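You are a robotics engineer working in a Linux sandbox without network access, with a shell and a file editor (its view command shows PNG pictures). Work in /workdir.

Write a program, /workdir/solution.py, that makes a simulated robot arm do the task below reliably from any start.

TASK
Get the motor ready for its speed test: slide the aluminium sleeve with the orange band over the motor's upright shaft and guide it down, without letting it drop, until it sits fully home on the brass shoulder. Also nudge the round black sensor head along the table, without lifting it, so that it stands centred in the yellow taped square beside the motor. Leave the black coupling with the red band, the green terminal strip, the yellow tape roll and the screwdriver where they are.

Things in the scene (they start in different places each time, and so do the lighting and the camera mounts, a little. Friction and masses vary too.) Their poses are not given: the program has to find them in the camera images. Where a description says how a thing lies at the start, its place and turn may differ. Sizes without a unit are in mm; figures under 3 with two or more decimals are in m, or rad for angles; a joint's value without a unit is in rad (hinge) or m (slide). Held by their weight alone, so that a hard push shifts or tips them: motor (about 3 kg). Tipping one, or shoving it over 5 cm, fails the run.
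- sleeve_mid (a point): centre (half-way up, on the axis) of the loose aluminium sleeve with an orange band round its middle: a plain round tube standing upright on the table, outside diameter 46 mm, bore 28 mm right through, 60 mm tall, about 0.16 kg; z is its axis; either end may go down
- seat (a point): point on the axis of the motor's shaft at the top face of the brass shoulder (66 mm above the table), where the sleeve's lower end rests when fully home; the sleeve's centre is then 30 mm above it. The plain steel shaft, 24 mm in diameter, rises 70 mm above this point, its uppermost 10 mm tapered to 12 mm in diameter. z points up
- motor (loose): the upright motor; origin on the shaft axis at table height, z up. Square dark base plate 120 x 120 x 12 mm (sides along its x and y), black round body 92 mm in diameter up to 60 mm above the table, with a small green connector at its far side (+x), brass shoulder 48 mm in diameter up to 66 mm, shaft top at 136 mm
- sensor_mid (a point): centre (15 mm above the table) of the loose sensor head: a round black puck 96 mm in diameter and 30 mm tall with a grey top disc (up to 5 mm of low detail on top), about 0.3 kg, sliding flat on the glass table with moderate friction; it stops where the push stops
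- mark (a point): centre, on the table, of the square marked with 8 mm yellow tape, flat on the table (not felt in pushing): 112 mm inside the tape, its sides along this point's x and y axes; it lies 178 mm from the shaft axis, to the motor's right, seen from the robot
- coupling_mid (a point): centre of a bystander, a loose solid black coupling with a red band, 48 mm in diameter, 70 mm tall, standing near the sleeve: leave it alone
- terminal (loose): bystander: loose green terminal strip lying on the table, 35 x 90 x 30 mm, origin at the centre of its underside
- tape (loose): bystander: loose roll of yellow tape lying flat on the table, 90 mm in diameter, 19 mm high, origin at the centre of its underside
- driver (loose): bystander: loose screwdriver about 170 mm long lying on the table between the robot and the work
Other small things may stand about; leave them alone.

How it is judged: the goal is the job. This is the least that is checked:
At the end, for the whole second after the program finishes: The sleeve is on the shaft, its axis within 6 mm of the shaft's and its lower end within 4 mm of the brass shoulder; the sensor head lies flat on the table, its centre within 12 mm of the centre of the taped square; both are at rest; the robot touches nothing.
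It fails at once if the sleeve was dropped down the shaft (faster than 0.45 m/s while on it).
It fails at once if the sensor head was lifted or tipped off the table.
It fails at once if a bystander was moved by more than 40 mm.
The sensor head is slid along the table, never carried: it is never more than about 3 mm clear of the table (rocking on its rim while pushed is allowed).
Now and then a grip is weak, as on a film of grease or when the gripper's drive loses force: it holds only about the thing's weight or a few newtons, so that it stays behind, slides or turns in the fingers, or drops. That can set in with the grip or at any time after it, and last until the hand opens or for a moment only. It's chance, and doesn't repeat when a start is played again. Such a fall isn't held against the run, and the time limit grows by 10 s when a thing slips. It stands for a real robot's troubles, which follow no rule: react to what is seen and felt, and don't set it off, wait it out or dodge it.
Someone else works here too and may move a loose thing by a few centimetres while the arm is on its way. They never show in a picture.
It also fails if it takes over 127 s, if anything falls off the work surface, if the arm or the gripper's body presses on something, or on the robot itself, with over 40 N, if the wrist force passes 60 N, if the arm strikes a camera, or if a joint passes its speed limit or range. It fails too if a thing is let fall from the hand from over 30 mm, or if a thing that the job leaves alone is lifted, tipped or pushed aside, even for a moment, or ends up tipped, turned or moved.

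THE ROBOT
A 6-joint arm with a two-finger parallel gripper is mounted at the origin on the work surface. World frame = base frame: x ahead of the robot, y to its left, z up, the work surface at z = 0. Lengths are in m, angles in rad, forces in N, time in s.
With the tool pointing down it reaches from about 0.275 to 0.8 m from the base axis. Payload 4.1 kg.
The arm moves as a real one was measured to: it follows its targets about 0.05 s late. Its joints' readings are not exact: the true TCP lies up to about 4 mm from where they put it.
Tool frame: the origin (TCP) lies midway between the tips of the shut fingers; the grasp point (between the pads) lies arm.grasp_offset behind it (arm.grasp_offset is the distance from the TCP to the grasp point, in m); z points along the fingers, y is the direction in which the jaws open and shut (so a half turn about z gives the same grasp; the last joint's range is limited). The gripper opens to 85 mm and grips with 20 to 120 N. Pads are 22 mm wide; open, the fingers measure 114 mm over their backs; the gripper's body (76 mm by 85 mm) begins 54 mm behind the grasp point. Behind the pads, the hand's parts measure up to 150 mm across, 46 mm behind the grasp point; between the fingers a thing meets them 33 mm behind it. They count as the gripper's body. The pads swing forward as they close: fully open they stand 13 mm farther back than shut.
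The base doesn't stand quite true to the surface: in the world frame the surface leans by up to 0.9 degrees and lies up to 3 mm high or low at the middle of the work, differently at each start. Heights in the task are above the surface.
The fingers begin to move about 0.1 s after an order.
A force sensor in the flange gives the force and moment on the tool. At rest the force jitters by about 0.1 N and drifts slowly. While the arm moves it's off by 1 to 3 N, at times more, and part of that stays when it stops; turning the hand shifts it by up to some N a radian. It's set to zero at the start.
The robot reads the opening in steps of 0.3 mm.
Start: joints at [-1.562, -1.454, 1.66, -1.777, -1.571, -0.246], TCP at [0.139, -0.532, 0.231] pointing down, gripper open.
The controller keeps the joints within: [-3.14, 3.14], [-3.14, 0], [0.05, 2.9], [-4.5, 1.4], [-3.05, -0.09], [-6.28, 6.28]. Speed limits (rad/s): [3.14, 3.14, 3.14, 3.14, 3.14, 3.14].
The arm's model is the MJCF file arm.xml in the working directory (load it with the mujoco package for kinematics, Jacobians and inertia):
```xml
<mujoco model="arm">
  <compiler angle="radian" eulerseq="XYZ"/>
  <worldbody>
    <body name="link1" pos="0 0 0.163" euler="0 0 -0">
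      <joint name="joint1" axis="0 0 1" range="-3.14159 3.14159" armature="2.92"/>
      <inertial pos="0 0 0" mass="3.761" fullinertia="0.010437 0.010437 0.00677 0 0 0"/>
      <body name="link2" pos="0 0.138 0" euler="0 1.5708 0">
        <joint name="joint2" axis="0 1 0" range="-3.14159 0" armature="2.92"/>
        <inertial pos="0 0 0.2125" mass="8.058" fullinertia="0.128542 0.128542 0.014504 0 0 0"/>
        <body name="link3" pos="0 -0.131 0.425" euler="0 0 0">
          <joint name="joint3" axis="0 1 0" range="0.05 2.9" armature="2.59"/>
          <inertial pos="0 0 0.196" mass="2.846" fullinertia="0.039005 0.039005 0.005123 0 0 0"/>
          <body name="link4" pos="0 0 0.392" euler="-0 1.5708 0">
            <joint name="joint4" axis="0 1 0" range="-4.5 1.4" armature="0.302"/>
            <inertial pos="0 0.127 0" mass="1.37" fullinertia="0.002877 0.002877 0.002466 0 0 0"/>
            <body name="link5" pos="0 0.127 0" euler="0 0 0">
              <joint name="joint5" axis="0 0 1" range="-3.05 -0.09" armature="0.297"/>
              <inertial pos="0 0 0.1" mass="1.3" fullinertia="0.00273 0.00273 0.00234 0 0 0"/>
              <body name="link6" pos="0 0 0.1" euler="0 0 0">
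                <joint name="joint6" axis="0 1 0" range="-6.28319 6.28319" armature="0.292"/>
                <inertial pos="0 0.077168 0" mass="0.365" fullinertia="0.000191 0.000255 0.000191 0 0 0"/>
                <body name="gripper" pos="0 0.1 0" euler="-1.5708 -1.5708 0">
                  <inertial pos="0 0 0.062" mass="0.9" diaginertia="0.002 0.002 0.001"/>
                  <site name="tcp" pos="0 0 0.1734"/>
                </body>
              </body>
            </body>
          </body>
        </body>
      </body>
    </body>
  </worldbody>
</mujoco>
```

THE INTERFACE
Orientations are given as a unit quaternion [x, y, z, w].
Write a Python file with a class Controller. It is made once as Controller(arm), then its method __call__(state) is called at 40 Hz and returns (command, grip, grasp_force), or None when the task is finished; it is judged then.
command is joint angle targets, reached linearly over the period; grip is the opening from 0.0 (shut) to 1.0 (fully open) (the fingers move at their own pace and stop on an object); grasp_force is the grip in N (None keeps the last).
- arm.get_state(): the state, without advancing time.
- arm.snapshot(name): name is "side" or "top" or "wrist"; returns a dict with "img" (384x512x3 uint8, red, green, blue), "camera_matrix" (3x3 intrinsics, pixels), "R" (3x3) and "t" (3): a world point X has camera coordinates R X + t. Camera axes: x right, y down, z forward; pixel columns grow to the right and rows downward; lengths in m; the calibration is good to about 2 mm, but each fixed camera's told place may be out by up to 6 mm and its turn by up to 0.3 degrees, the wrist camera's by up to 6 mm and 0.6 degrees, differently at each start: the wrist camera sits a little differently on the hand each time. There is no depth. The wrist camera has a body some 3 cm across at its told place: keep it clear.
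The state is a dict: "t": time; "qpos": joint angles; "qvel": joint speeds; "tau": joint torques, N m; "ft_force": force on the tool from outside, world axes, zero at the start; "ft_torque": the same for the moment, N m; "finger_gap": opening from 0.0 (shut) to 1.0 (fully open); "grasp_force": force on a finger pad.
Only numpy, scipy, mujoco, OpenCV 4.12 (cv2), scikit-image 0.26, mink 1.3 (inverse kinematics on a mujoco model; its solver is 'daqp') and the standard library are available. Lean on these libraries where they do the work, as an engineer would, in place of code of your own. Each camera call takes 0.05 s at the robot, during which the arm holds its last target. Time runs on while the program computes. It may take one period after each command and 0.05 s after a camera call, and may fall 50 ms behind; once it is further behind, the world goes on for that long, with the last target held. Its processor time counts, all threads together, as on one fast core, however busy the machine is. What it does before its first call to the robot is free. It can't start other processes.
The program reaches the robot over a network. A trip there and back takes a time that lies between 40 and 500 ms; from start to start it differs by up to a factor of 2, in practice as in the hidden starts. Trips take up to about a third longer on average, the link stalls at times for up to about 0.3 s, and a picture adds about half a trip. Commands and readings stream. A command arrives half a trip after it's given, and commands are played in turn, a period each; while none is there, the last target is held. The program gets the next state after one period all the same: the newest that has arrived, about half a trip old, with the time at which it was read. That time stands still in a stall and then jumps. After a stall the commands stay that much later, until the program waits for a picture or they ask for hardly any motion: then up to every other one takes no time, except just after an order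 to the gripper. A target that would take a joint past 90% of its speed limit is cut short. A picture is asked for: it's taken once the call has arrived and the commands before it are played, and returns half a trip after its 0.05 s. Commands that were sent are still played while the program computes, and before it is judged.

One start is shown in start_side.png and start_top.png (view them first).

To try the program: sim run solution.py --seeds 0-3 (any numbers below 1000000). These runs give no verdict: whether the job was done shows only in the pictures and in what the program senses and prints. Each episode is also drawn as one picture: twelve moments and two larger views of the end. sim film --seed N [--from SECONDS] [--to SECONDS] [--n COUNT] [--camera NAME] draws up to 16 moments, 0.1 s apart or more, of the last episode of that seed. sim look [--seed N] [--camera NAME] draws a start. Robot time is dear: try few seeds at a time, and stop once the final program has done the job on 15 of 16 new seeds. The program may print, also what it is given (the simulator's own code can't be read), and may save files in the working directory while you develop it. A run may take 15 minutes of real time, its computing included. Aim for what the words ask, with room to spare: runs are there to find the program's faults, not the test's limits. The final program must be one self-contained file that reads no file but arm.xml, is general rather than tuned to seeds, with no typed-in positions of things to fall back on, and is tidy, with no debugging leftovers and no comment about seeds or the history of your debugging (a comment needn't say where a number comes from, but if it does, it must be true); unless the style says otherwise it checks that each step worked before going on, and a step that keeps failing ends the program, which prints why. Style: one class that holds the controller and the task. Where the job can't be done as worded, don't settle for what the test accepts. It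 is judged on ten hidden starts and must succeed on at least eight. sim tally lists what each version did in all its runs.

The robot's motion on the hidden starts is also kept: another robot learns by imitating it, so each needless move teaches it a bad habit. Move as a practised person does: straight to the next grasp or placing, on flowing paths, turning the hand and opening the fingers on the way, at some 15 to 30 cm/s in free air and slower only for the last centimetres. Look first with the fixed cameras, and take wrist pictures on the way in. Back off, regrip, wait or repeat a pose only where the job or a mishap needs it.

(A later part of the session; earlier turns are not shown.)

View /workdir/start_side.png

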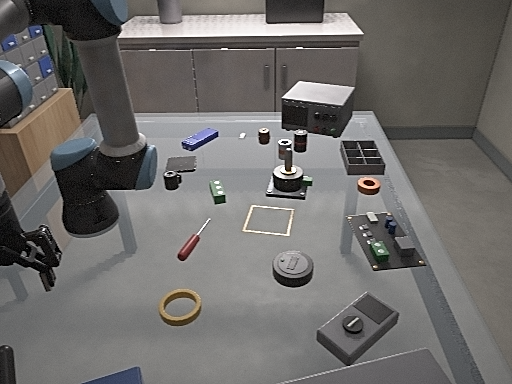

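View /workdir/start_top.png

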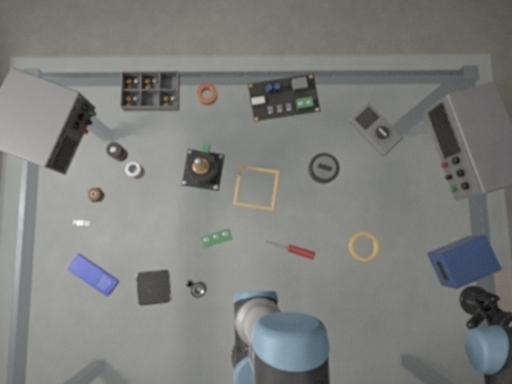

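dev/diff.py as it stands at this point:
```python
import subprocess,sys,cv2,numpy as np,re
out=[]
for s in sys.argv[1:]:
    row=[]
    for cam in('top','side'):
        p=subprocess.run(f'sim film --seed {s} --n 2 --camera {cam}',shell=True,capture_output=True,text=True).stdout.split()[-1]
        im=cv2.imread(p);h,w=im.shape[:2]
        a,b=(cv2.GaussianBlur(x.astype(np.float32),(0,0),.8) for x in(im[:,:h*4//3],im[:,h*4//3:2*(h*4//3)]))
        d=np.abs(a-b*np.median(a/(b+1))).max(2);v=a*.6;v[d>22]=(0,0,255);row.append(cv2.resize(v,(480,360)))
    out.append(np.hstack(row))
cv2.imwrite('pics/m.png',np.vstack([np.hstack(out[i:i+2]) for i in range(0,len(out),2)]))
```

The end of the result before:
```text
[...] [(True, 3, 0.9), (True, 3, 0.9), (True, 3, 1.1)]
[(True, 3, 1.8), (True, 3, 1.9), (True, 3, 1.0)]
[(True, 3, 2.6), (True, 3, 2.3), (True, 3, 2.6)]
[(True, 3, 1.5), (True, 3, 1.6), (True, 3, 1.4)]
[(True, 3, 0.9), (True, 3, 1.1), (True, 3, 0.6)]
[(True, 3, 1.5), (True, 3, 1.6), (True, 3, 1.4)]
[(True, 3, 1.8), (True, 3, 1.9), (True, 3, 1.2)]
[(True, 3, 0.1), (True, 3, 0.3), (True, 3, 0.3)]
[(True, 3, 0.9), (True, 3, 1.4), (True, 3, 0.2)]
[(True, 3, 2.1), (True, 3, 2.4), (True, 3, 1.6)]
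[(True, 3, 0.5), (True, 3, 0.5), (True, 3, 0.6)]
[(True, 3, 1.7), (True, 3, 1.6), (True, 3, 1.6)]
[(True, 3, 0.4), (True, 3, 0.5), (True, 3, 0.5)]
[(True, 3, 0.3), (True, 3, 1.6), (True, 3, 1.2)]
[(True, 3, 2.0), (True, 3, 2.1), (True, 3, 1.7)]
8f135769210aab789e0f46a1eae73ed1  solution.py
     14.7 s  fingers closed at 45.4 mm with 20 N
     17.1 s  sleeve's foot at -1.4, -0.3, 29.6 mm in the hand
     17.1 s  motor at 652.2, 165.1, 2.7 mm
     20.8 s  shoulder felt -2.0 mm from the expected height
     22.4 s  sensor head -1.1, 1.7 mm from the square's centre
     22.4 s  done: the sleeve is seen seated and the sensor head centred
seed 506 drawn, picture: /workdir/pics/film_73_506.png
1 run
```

```bash
cd /workdir; sim run solution.py --seeds 600-607 | tee final1.txt | grep -vE "foot|motor [0-9a]|as last seen|sleeve at|printed"
```

```text
seed 600: ran (21.88 s, 0.66 s of it while the program computed)
  peaks (forces smoothed over 0.04 s; joint_speed as a share of its limit): {'wrist_N': 22.08, 'joint_speed': 0.53}
      8.6 s  sensor head -0.2, 0.3 mm from the square's centre
     14.0 s  fingers closed at 46.0 mm with 20 N
     18.8 s  shoulder felt 0.0 mm from the expected height
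     20.4 s  sensor head -0.2, 0.3 mm from the square's centre
     20.4 s  done: the sleeve is seen seated and the sensor head centred
seed 601: ran (26.09 s, 0.65 s of it while the program computed)
  peaks (forces smoothed over 0.04 s; joint_speed as a share of its limit): {'wrist_N': 17.92, 'joint_speed': 0.4}
      9.9 s  sensor head -2.4, 1.6 mm from the square's centre
     16.0 s  fingers closed at 44.9 mm with 22 N
     22.7 s  shoulder felt -0.3 mm from the expected height
     24.5 s  sensor head -2.8, 0.8 mm from the square's centre
     24.5 s  done: the sleeve is seen seated and the sensor head centred
seed 602: ran (23.56 s, 0.6 s of it while the program computed)
  peaks (forces smoothed over 0.04 s; joint_speed as a share of its limit): {'wrist_N': 16.3, 'joint_speed': 0.44}
      8.9 s  sensor head -0.9, 1.1 mm from the square's centre
     14.5 s  fingers closed at 44.6 mm with 22 N
     20.3 s  shoulder felt -0.6 mm from the expected height
     22.0 s  sensor head -1.5, 1.4 mm from the square's centre
     22.0 s  done: the sleeve is seen seated and the sensor head centred
seed 603: ran (22.1 s, 0.66 s of it while the program computed)
  peaks (forces smoothed over 0.04 s; joint_speed as a share of its limit): {'wrist_N': 11.53, 'joint_speed': 0.31}
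      7.7 s  sensor head -0.1, -0.0 mm from the square's centre
     13.0 s  fingers closed at 45.7 mm with 21 N
     19.0 s  shoulder felt -1.1 mm from the expected height
     20.6 s  sensor head -0.1, 0.2 mm from the square's centre
     20.6 s  done: the sleeve is seen seated and the sensor head centred
seed 604: ran (22.82 s, 0.62 s of it while the program computed)
  peaks (forces smoothed over 0.04 s; joint_speed as a share of its limit): {'wrist_N': 9.89, 'joint_speed': 0.45}; upsets: ['sleeve was moved 19 mm at 11.8 s']
      8.8 s  sensor head -0.8, 0.2 mm from the square's centre
     14.1 s  fingers closed at 45.7 mm with 21 N
     19.7 s  shoulder felt -1.2 mm from the expected height
     21.3 s  sensor head -0.8, 0.0 mm from the square's centre
     21.3 s  done: the sleeve is seen seated and the sensor head centred
seed 605: ran (23.39 s, 0.62 s of it while the program computed)
  peaks (forces smoothed over 0.04 s; joint_speed as a share of its limit): {'wrist_N': 14.93, 'joint_speed': 0.51}
      9.1 s  sensor head -0.4, 0.4 mm from the square's centre
     14.7 s  fingers closed at 44.9 mm with 21 N
     20.2 s  shoulder felt -1.1 mm from the expected height
     21.9 s  sensor head -1.4, 0.8 mm from the square's centre
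     21.9 s  done: the sleeve is seen seated and the sensor head centred
seed 606: ran (25.29 s, 0.62 s of it while the program computed)
  peaks (forces smoothed over 0.04 s; joint_speed as a share of its limit): {'wrist_N': 12.04, 'joint_speed': 0.42}; upsets: ['sleeve was moved 31 mm at 12.2 s']
     10.4 s  sensor head -1.4, 1.5 mm from the square's centre
     15.6 s  fingers closed at 46.0 mm with 21 N
     21.8 s  shoulder felt -0.2 mm from the expected height
     23.7 s  sensor head -1.3, 1.6 mm from the square's centre
     23.7 s  done: the sleeve is seen seated and the sensor head centred
seed 607: ran (29.62 s, 0.75 s of it while the program computed)
  peaks (forces smoothed over 0.04 s; joint_speed as a share of its limit): {'wrist_N': 22.26, 'joint_speed': 0.48}; upsets: ['sleeve was moved 21 mm at 12.0 s']
      9.2 s  sensor head 0.1, 0.5 mm from the square's centre
     15.2 s  fingers closed at 44.3 mm with 15 N
     15.6 s  the grip gave way
     18.7 s  sleeve found upright at 565.7, 363.8, 1.0 mm
     20.4 s  fingers closed at 44.3 mm with 21 N
     26.2 s  shoulder felt 0.9 mm from the expected height
     28.0 s  sensor head 0.0, 0.2 mm from the square's centre
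     28.0 s  done: the sleeve is seen seated and the sensor head centred
seed 600 drawn, picture: /workdir/pics/film_81_600.png
seed 601 drawn, picture: /workdir/pics/film_81_601.png
seed 602 drawn, picture: /workdir/pics/film_81_602.png
seed 603 drawn, picture: /workdir/pics/film_81_603.png
seed 604 drawn, picture: /workdir/pics/film_81_604.png
seed 605 drawn, picture: /workdir/pics/film_81_605.png
seed 606 drawn, picture: /workdir/pics/film_81_606.png
seed 607 drawn, picture: /workdir/pics/film_81_607.png
8 run
```

```bash
cd /workdir; sim run solution.py --seeds 608-615 | tee final2.txt | grep -vE "foot|motor [0-9a]|as last seen|sleeve at|printed|drawn"; python - <<'E'
import cv2,glob,numpy as np
I=[cv2.imread(glob.glob(f'pics/film_*_{s}.png')[0])[675:,:600] for s in range(600,616)]
cv2.imwrite('pics/m2.png',cv2.resize(np.vstack([np.hstack(I[i:i+4]) for i in range(0,16,4)]),None,fx=.8,fy=.8,interpolation=cv2.INTER_AREA))
E
python dev/diff.py $(seq 600 607) 2>/dev/null; mv pics/m.png pics/d1.png; python dev/diff.py $(seq 608 615) 2>/dev/null; sim tally | tail -12; md5sum solution.py; awk 'length>120' solution.py
```

View /workdir/pics/m2.png

View /workdir/pics/d1.png

View /workdir/pics/m.png

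```text
seed 608: ran (23.91 s, 0.65 s of it while the program computed)
  peaks (forces smoothed over 0.04 s; joint_speed as a share of its limit): {'wrist_N': 11.36, 'joint_speed': 0.41}; upsets: ['sleeve was moved 16 mm at 11.5 s']
      8.9 s  sensor head -1.3, -0.4 mm from the square's centre
     14.3 s  fingers closed at 44.3 mm with 20 N
     20.7 s  shoulder felt -1.3 mm from the expected height
     22.4 s  sensor head -1.3, -0.1 mm from the square's centre
     22.4 s  done: the sleeve is seen seated and the sensor head centred
seed 609: ran (24.5 s, 0.65 s of it while the program computed)
  peaks (forces smoothed over 0.04 s; joint_speed as a share of its limit): {'wrist_N': 16.79, 'joint_speed': 0.33}; upsets: ['sleeve was moved 28 mm at 11.7 s']
      9.0 s  sensor head -0.9, 2.2 mm from the square's centre
     14.6 s  fingers closed at 45.4 mm with 16 N
     21.1 s  shoulder felt -1.2 mm from the expected height
     22.9 s  sensor head -1.1, 2.0 mm from the square's centre
     22.9 s  done: the sleeve is seen seated and the sensor head centred
seed 610: ran (23.26 s, 0.66 s of it while the program computed)
  peaks (forces smoothed over 0.04 s; joint_speed as a share of its limit): {'wrist_N': 14.73, 'joint_speed': 0.51}
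      8.9 s  sensor head -1.5, 1.5 mm from the square's centre
     14.5 s  fingers closed at 45.2 mm with 21 N
     20.0 s  shoulder felt -0.5 mm from the expected height
     21.7 s  sensor head -2.0, 1.6 mm from the square's centre
     21.7 s  done: the sleeve is seen seated and the sensor head centred
seed 611: ran (21.27 s, 0.66 s of it while the program computed)
  peaks (forces smoothed over 0.04 s; joint_speed as a share of its limit): {'wrist_N': 16.78, 'joint_speed': 0.46}
      8.1 s  sensor head -1.6, 0.0 mm from the square's centre
     13.1 s  fingers closed at 46.0 mm with 21 N
     18.1 s  shoulder felt 0.0 mm from the expected height
     19.8 s  sensor head -1.5, -0.8 mm from the square's centre
     19.8 s  done: the sleeve is seen seated and the sensor head centred
seed 612: ran (23.16 s, 0.57 s of it while the program computed)
  peaks (forces smoothed over 0.04 s; joint_speed as a share of its limit): {'wrist_N': 16.38, 'joint_speed': 0.47}
      8.2 s  sensor head 0.5, 0.1 mm from the square's centre
     14.0 s  fingers closed at 46.0 mm with 21 N
     20.1 s  shoulder felt -1.3 mm from the expected height
     21.6 s  sensor head 0.4, -0.1 mm from the square's centre
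     21.6 s  done: the sleeve is seen seated and the sensor head centred
seed 613: ran (26.88 s, 0.62 s of it while the program computed)
  peaks (forces smoothed over 0.04 s; joint_speed as a share of its limit): {'wrist_N': 13.01, 'joint_speed': 0.54}
     10.8 s  sensor head -0.2, -1.2 mm from the square's centre
     17.2 s  fingers closed at 44.9 mm with 22 N
     23.4 s  shoulder felt -0.5 mm from the expected height
     25.3 s  sensor head -0.1, -1.6 mm from the square's centre
     25.3 s  done: the sleeve is seen seated and the sensor head centred
seed 614: ran (21.04 s, 0.63 s of it while the program computed)
  peaks (forces smoothed over 0.04 s; joint_speed as a share of its limit): {'wrist_N': 18.39, 'joint_speed': 0.39}
      7.8 s  sensor head -0.2, 0.7 mm from the square's centre
     12.7 s  fingers closed at 45.7 mm with 21 N
     17.9 s  shoulder felt 0.0 mm from the expected height
     19.5 s  sensor head -0.1, 0.9 mm from the square's centre
     19.5 s  done: the sleeve is seen seated and the sensor head centred
seed 615: ran (23.96 s, 0.61 s of it while the program computed)
  peaks (forces smoothed over 0.04 s; joint_speed as a share of its limit): {'wrist_N': 12.82, 'joint_speed': 0.45}; upsets: ['sleeve was moved 25 mm at 11.5 s']
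      9.2 s  sensor head -1.1, 0.6 mm from the square's centre
     14.7 s  fingers closed at 45.7 mm with 20 N
     20.5 s  shoulder felt 0.2 mm from the expected height
     22.4 s  sensor head -1.1, 0.2 mm from the square's centre
     22.4 s  done: the sleeve is seen seated and the sensor head centred
8 run
version 1, dev/grab.py: 34 runs, on seeds 0-13,300-319; peak wrist force 0 N, highest fall 0 mm, largest shift of a thing to be left alone 0 mm
version 2, dev/calib.py: 1 runs, on seeds 0; peak wrist force 22 N, highest fall 0 mm, largest shift of a thing to be left alone 0 mm
version 3, dev/logged.py: 4 runs, on seeds 0-2; peak wrist force 42 N, highest fall 0 mm, largest shift of a thing to be left alone 0 mm
version 4, dev/logged.py: 6 runs, on seeds 3-8; peak wrist force 18 N, highest fall 0 mm, largest shift of a thing to be left alone 0 mm
version 5, dev/logged.py: 2 runs, on seeds 6-7; peak wrist force 26 N, highest fall 3 mm, largest shift of a thing to be left alone 0 mm
version 6, dev/logged.py: 1 runs, on seeds 9; peak wrist force 60 N, highest fall 0 mm, largest shift of a thing to be left alone 0 mm
version 7, dev/logged.py: 3 runs, on seeds 10-12; peak wrist force 19 N, highest fall 125 mm, largest shift of a thing to be left alone 2 mm
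version 8, solution.py: 8 runs, on seeds 100-107; peak wrist force 19 N, highest fall 0 mm, largest shift of a thing to be left alone 0 mm
version 9, dev/logged.py: 5 runs, on seeds 300,304,306,309,506; peak wrist force 18 N, highest fall 0 mm, largest shift of a thing to be left alone 0 mm
version 10, solution.py: 8 runs, on seeds 500-507; peak wrist force 20 N, highest fall 0 mm, largest shift of a thing to be left alone 17 mm
version 11, solution.py as it stands: 17 runs, on seeds 506,600-615; peak wrist force 22 N, highest fall 0 mm, largest shift of a thing to be left alone 0 mm
8f135769210aab789e0f46a1eae73ed1  solution.py
```

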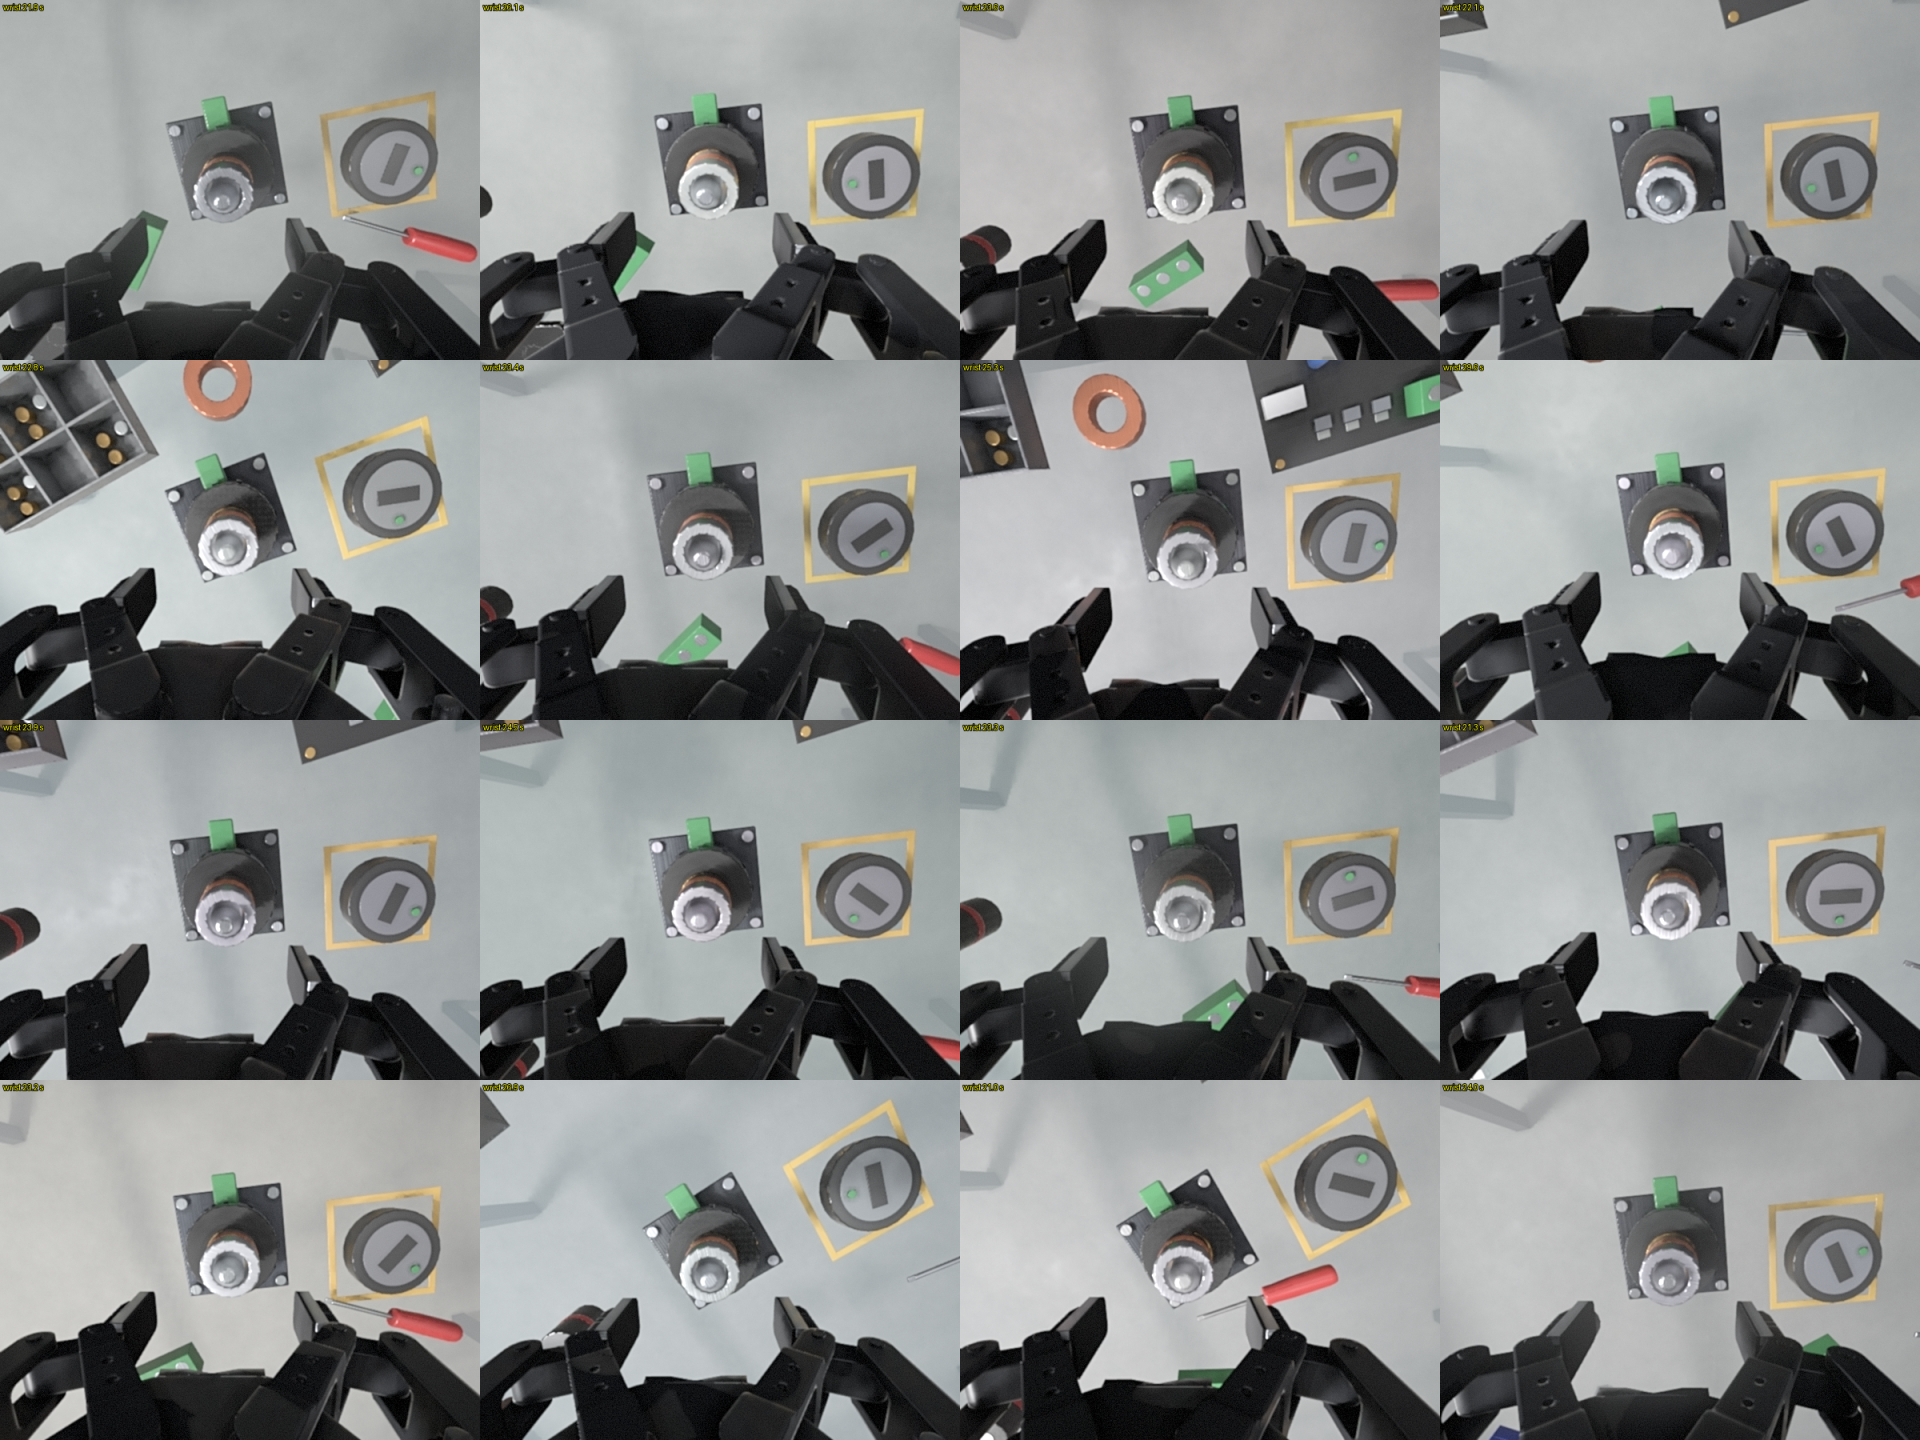

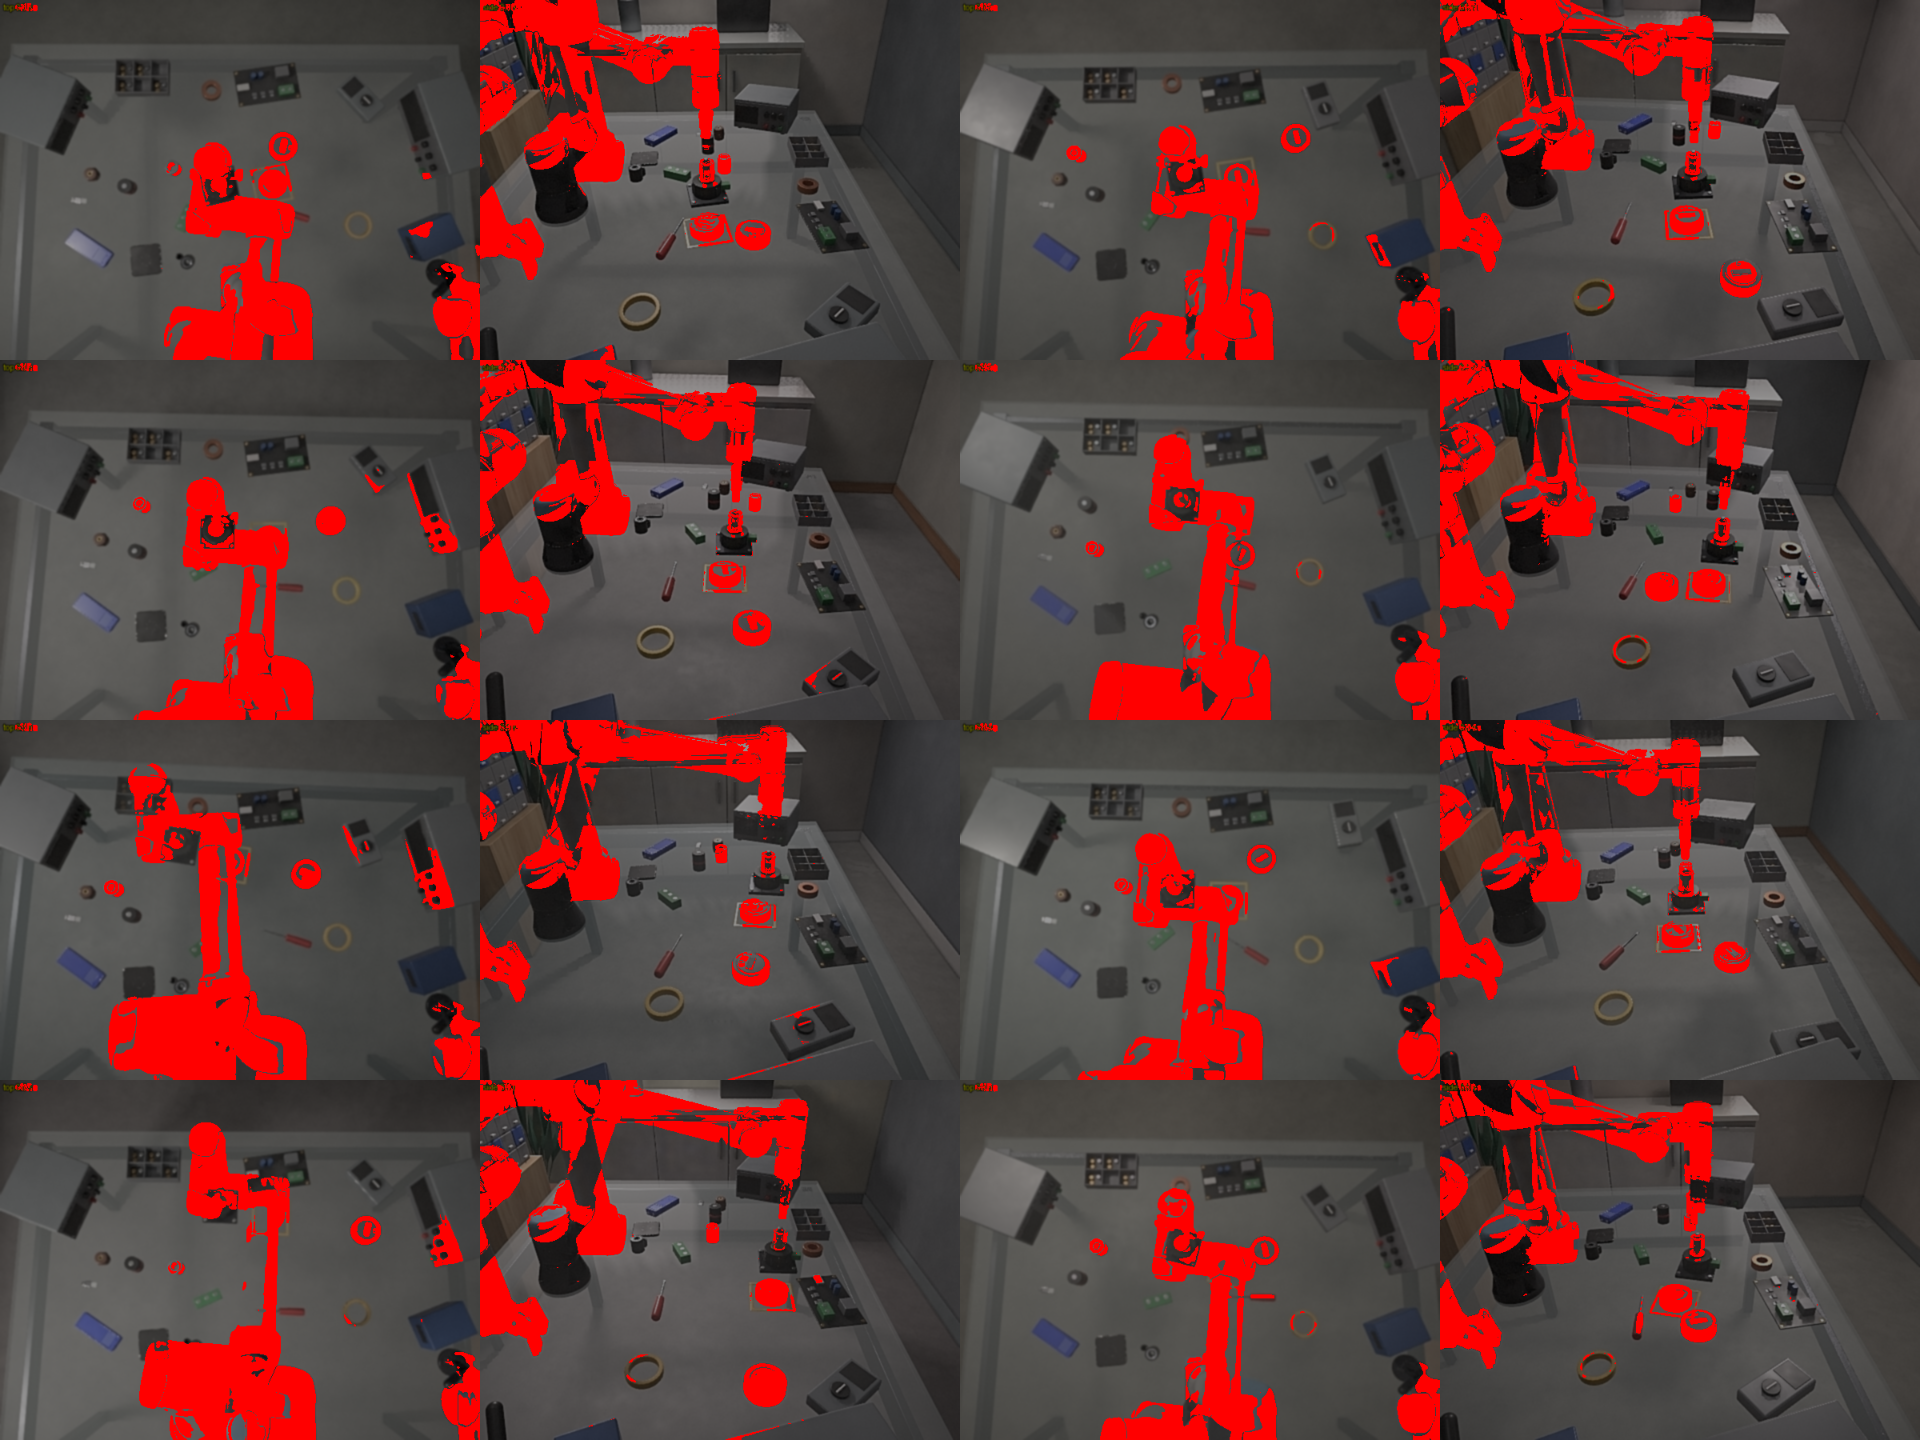

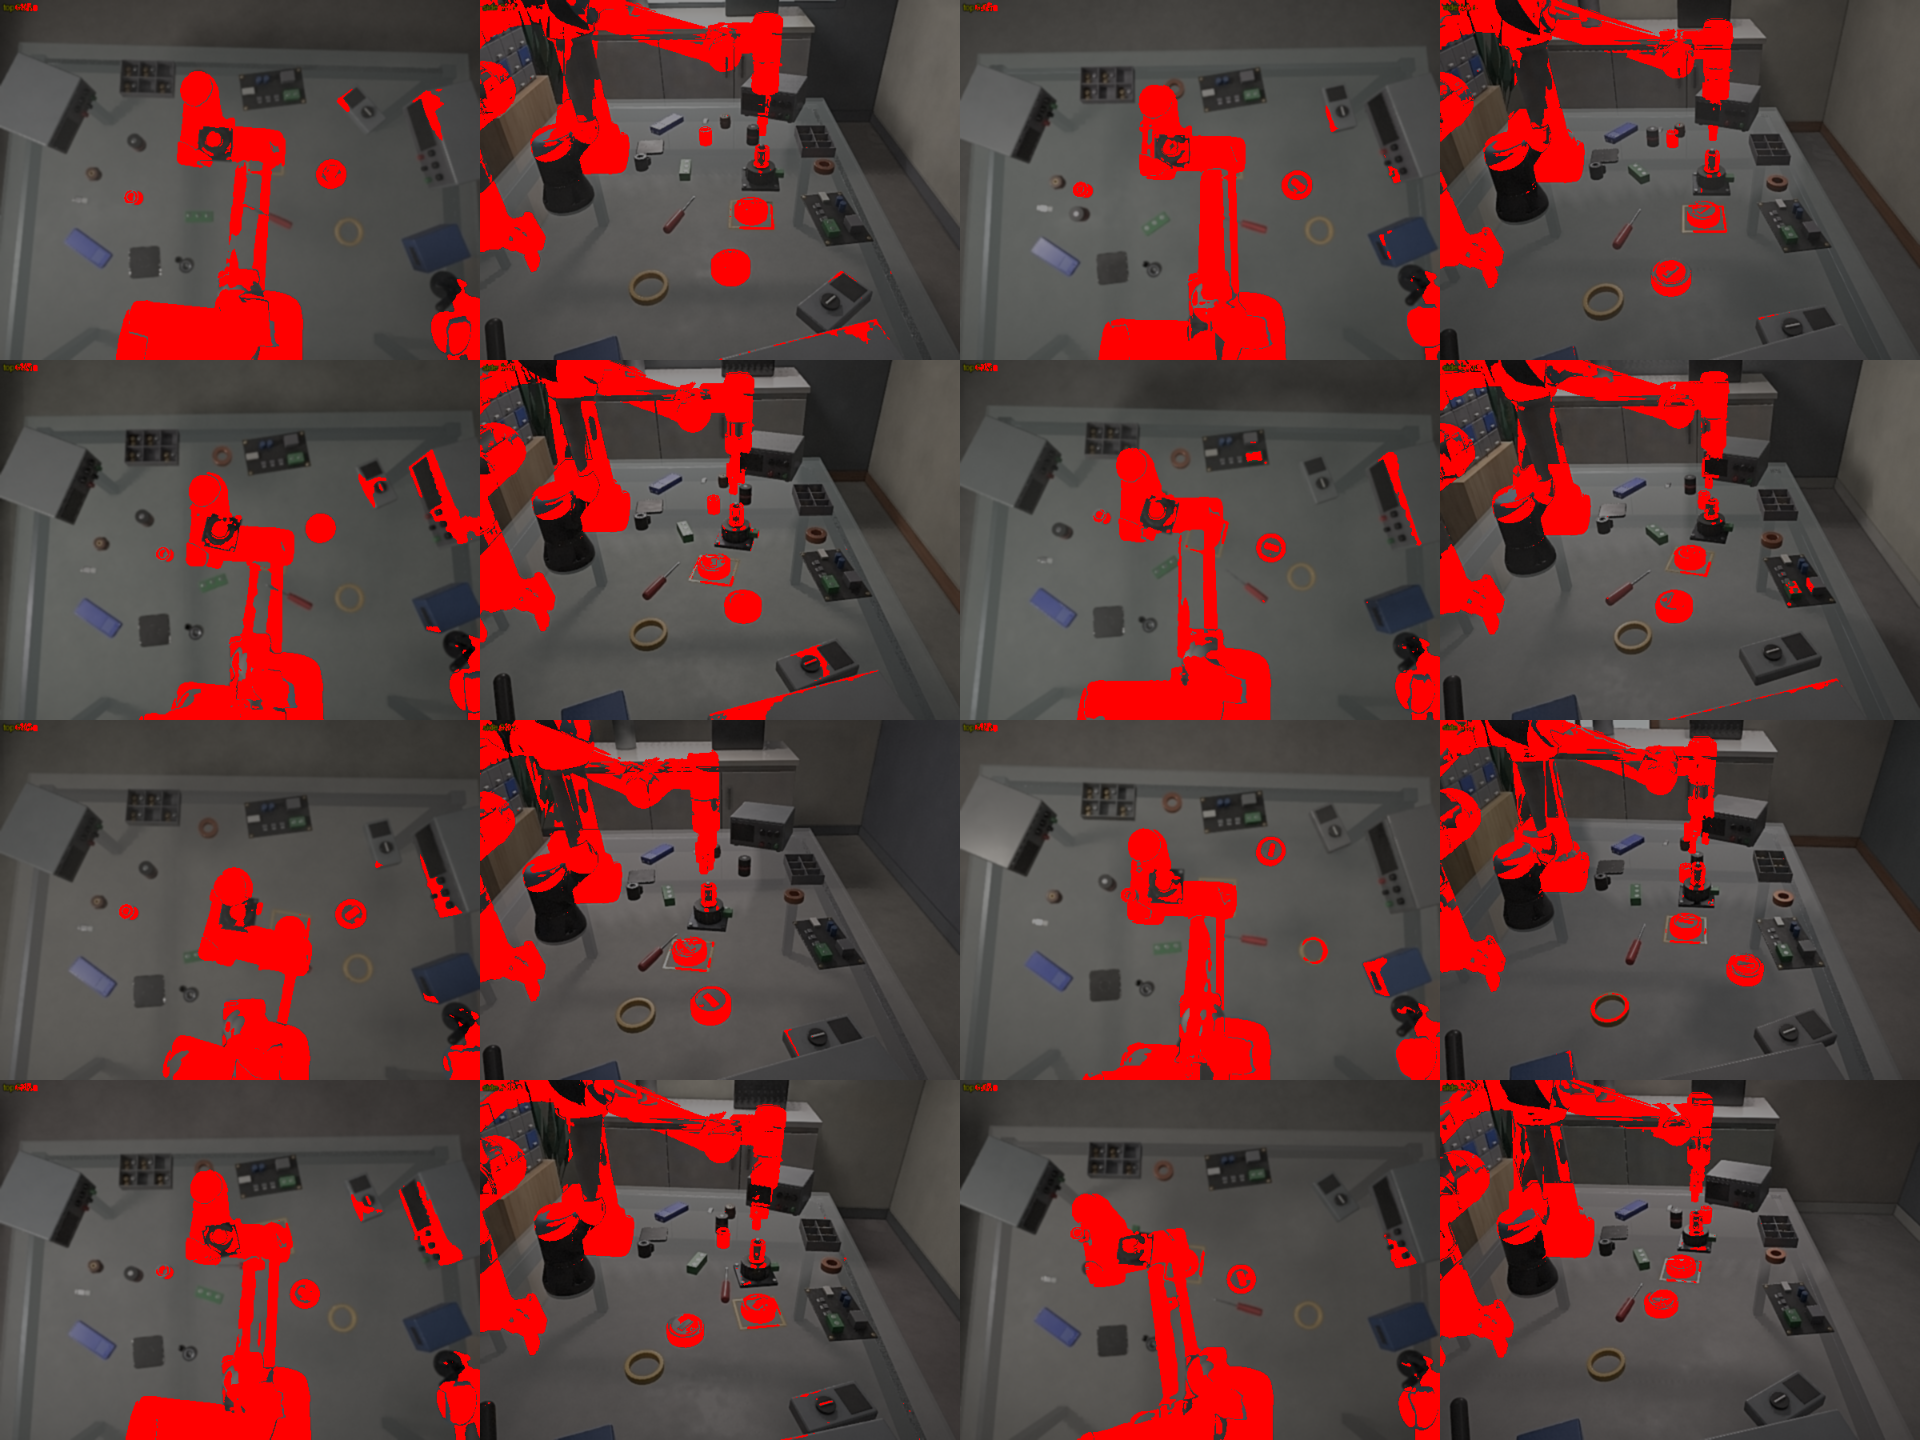

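```bash
cd /workdir; python dev/diff.py $(seq 500 507) 2>/dev/null
```

View /workdir/pics/m.png

View /workdir/pics/film_71_500.png

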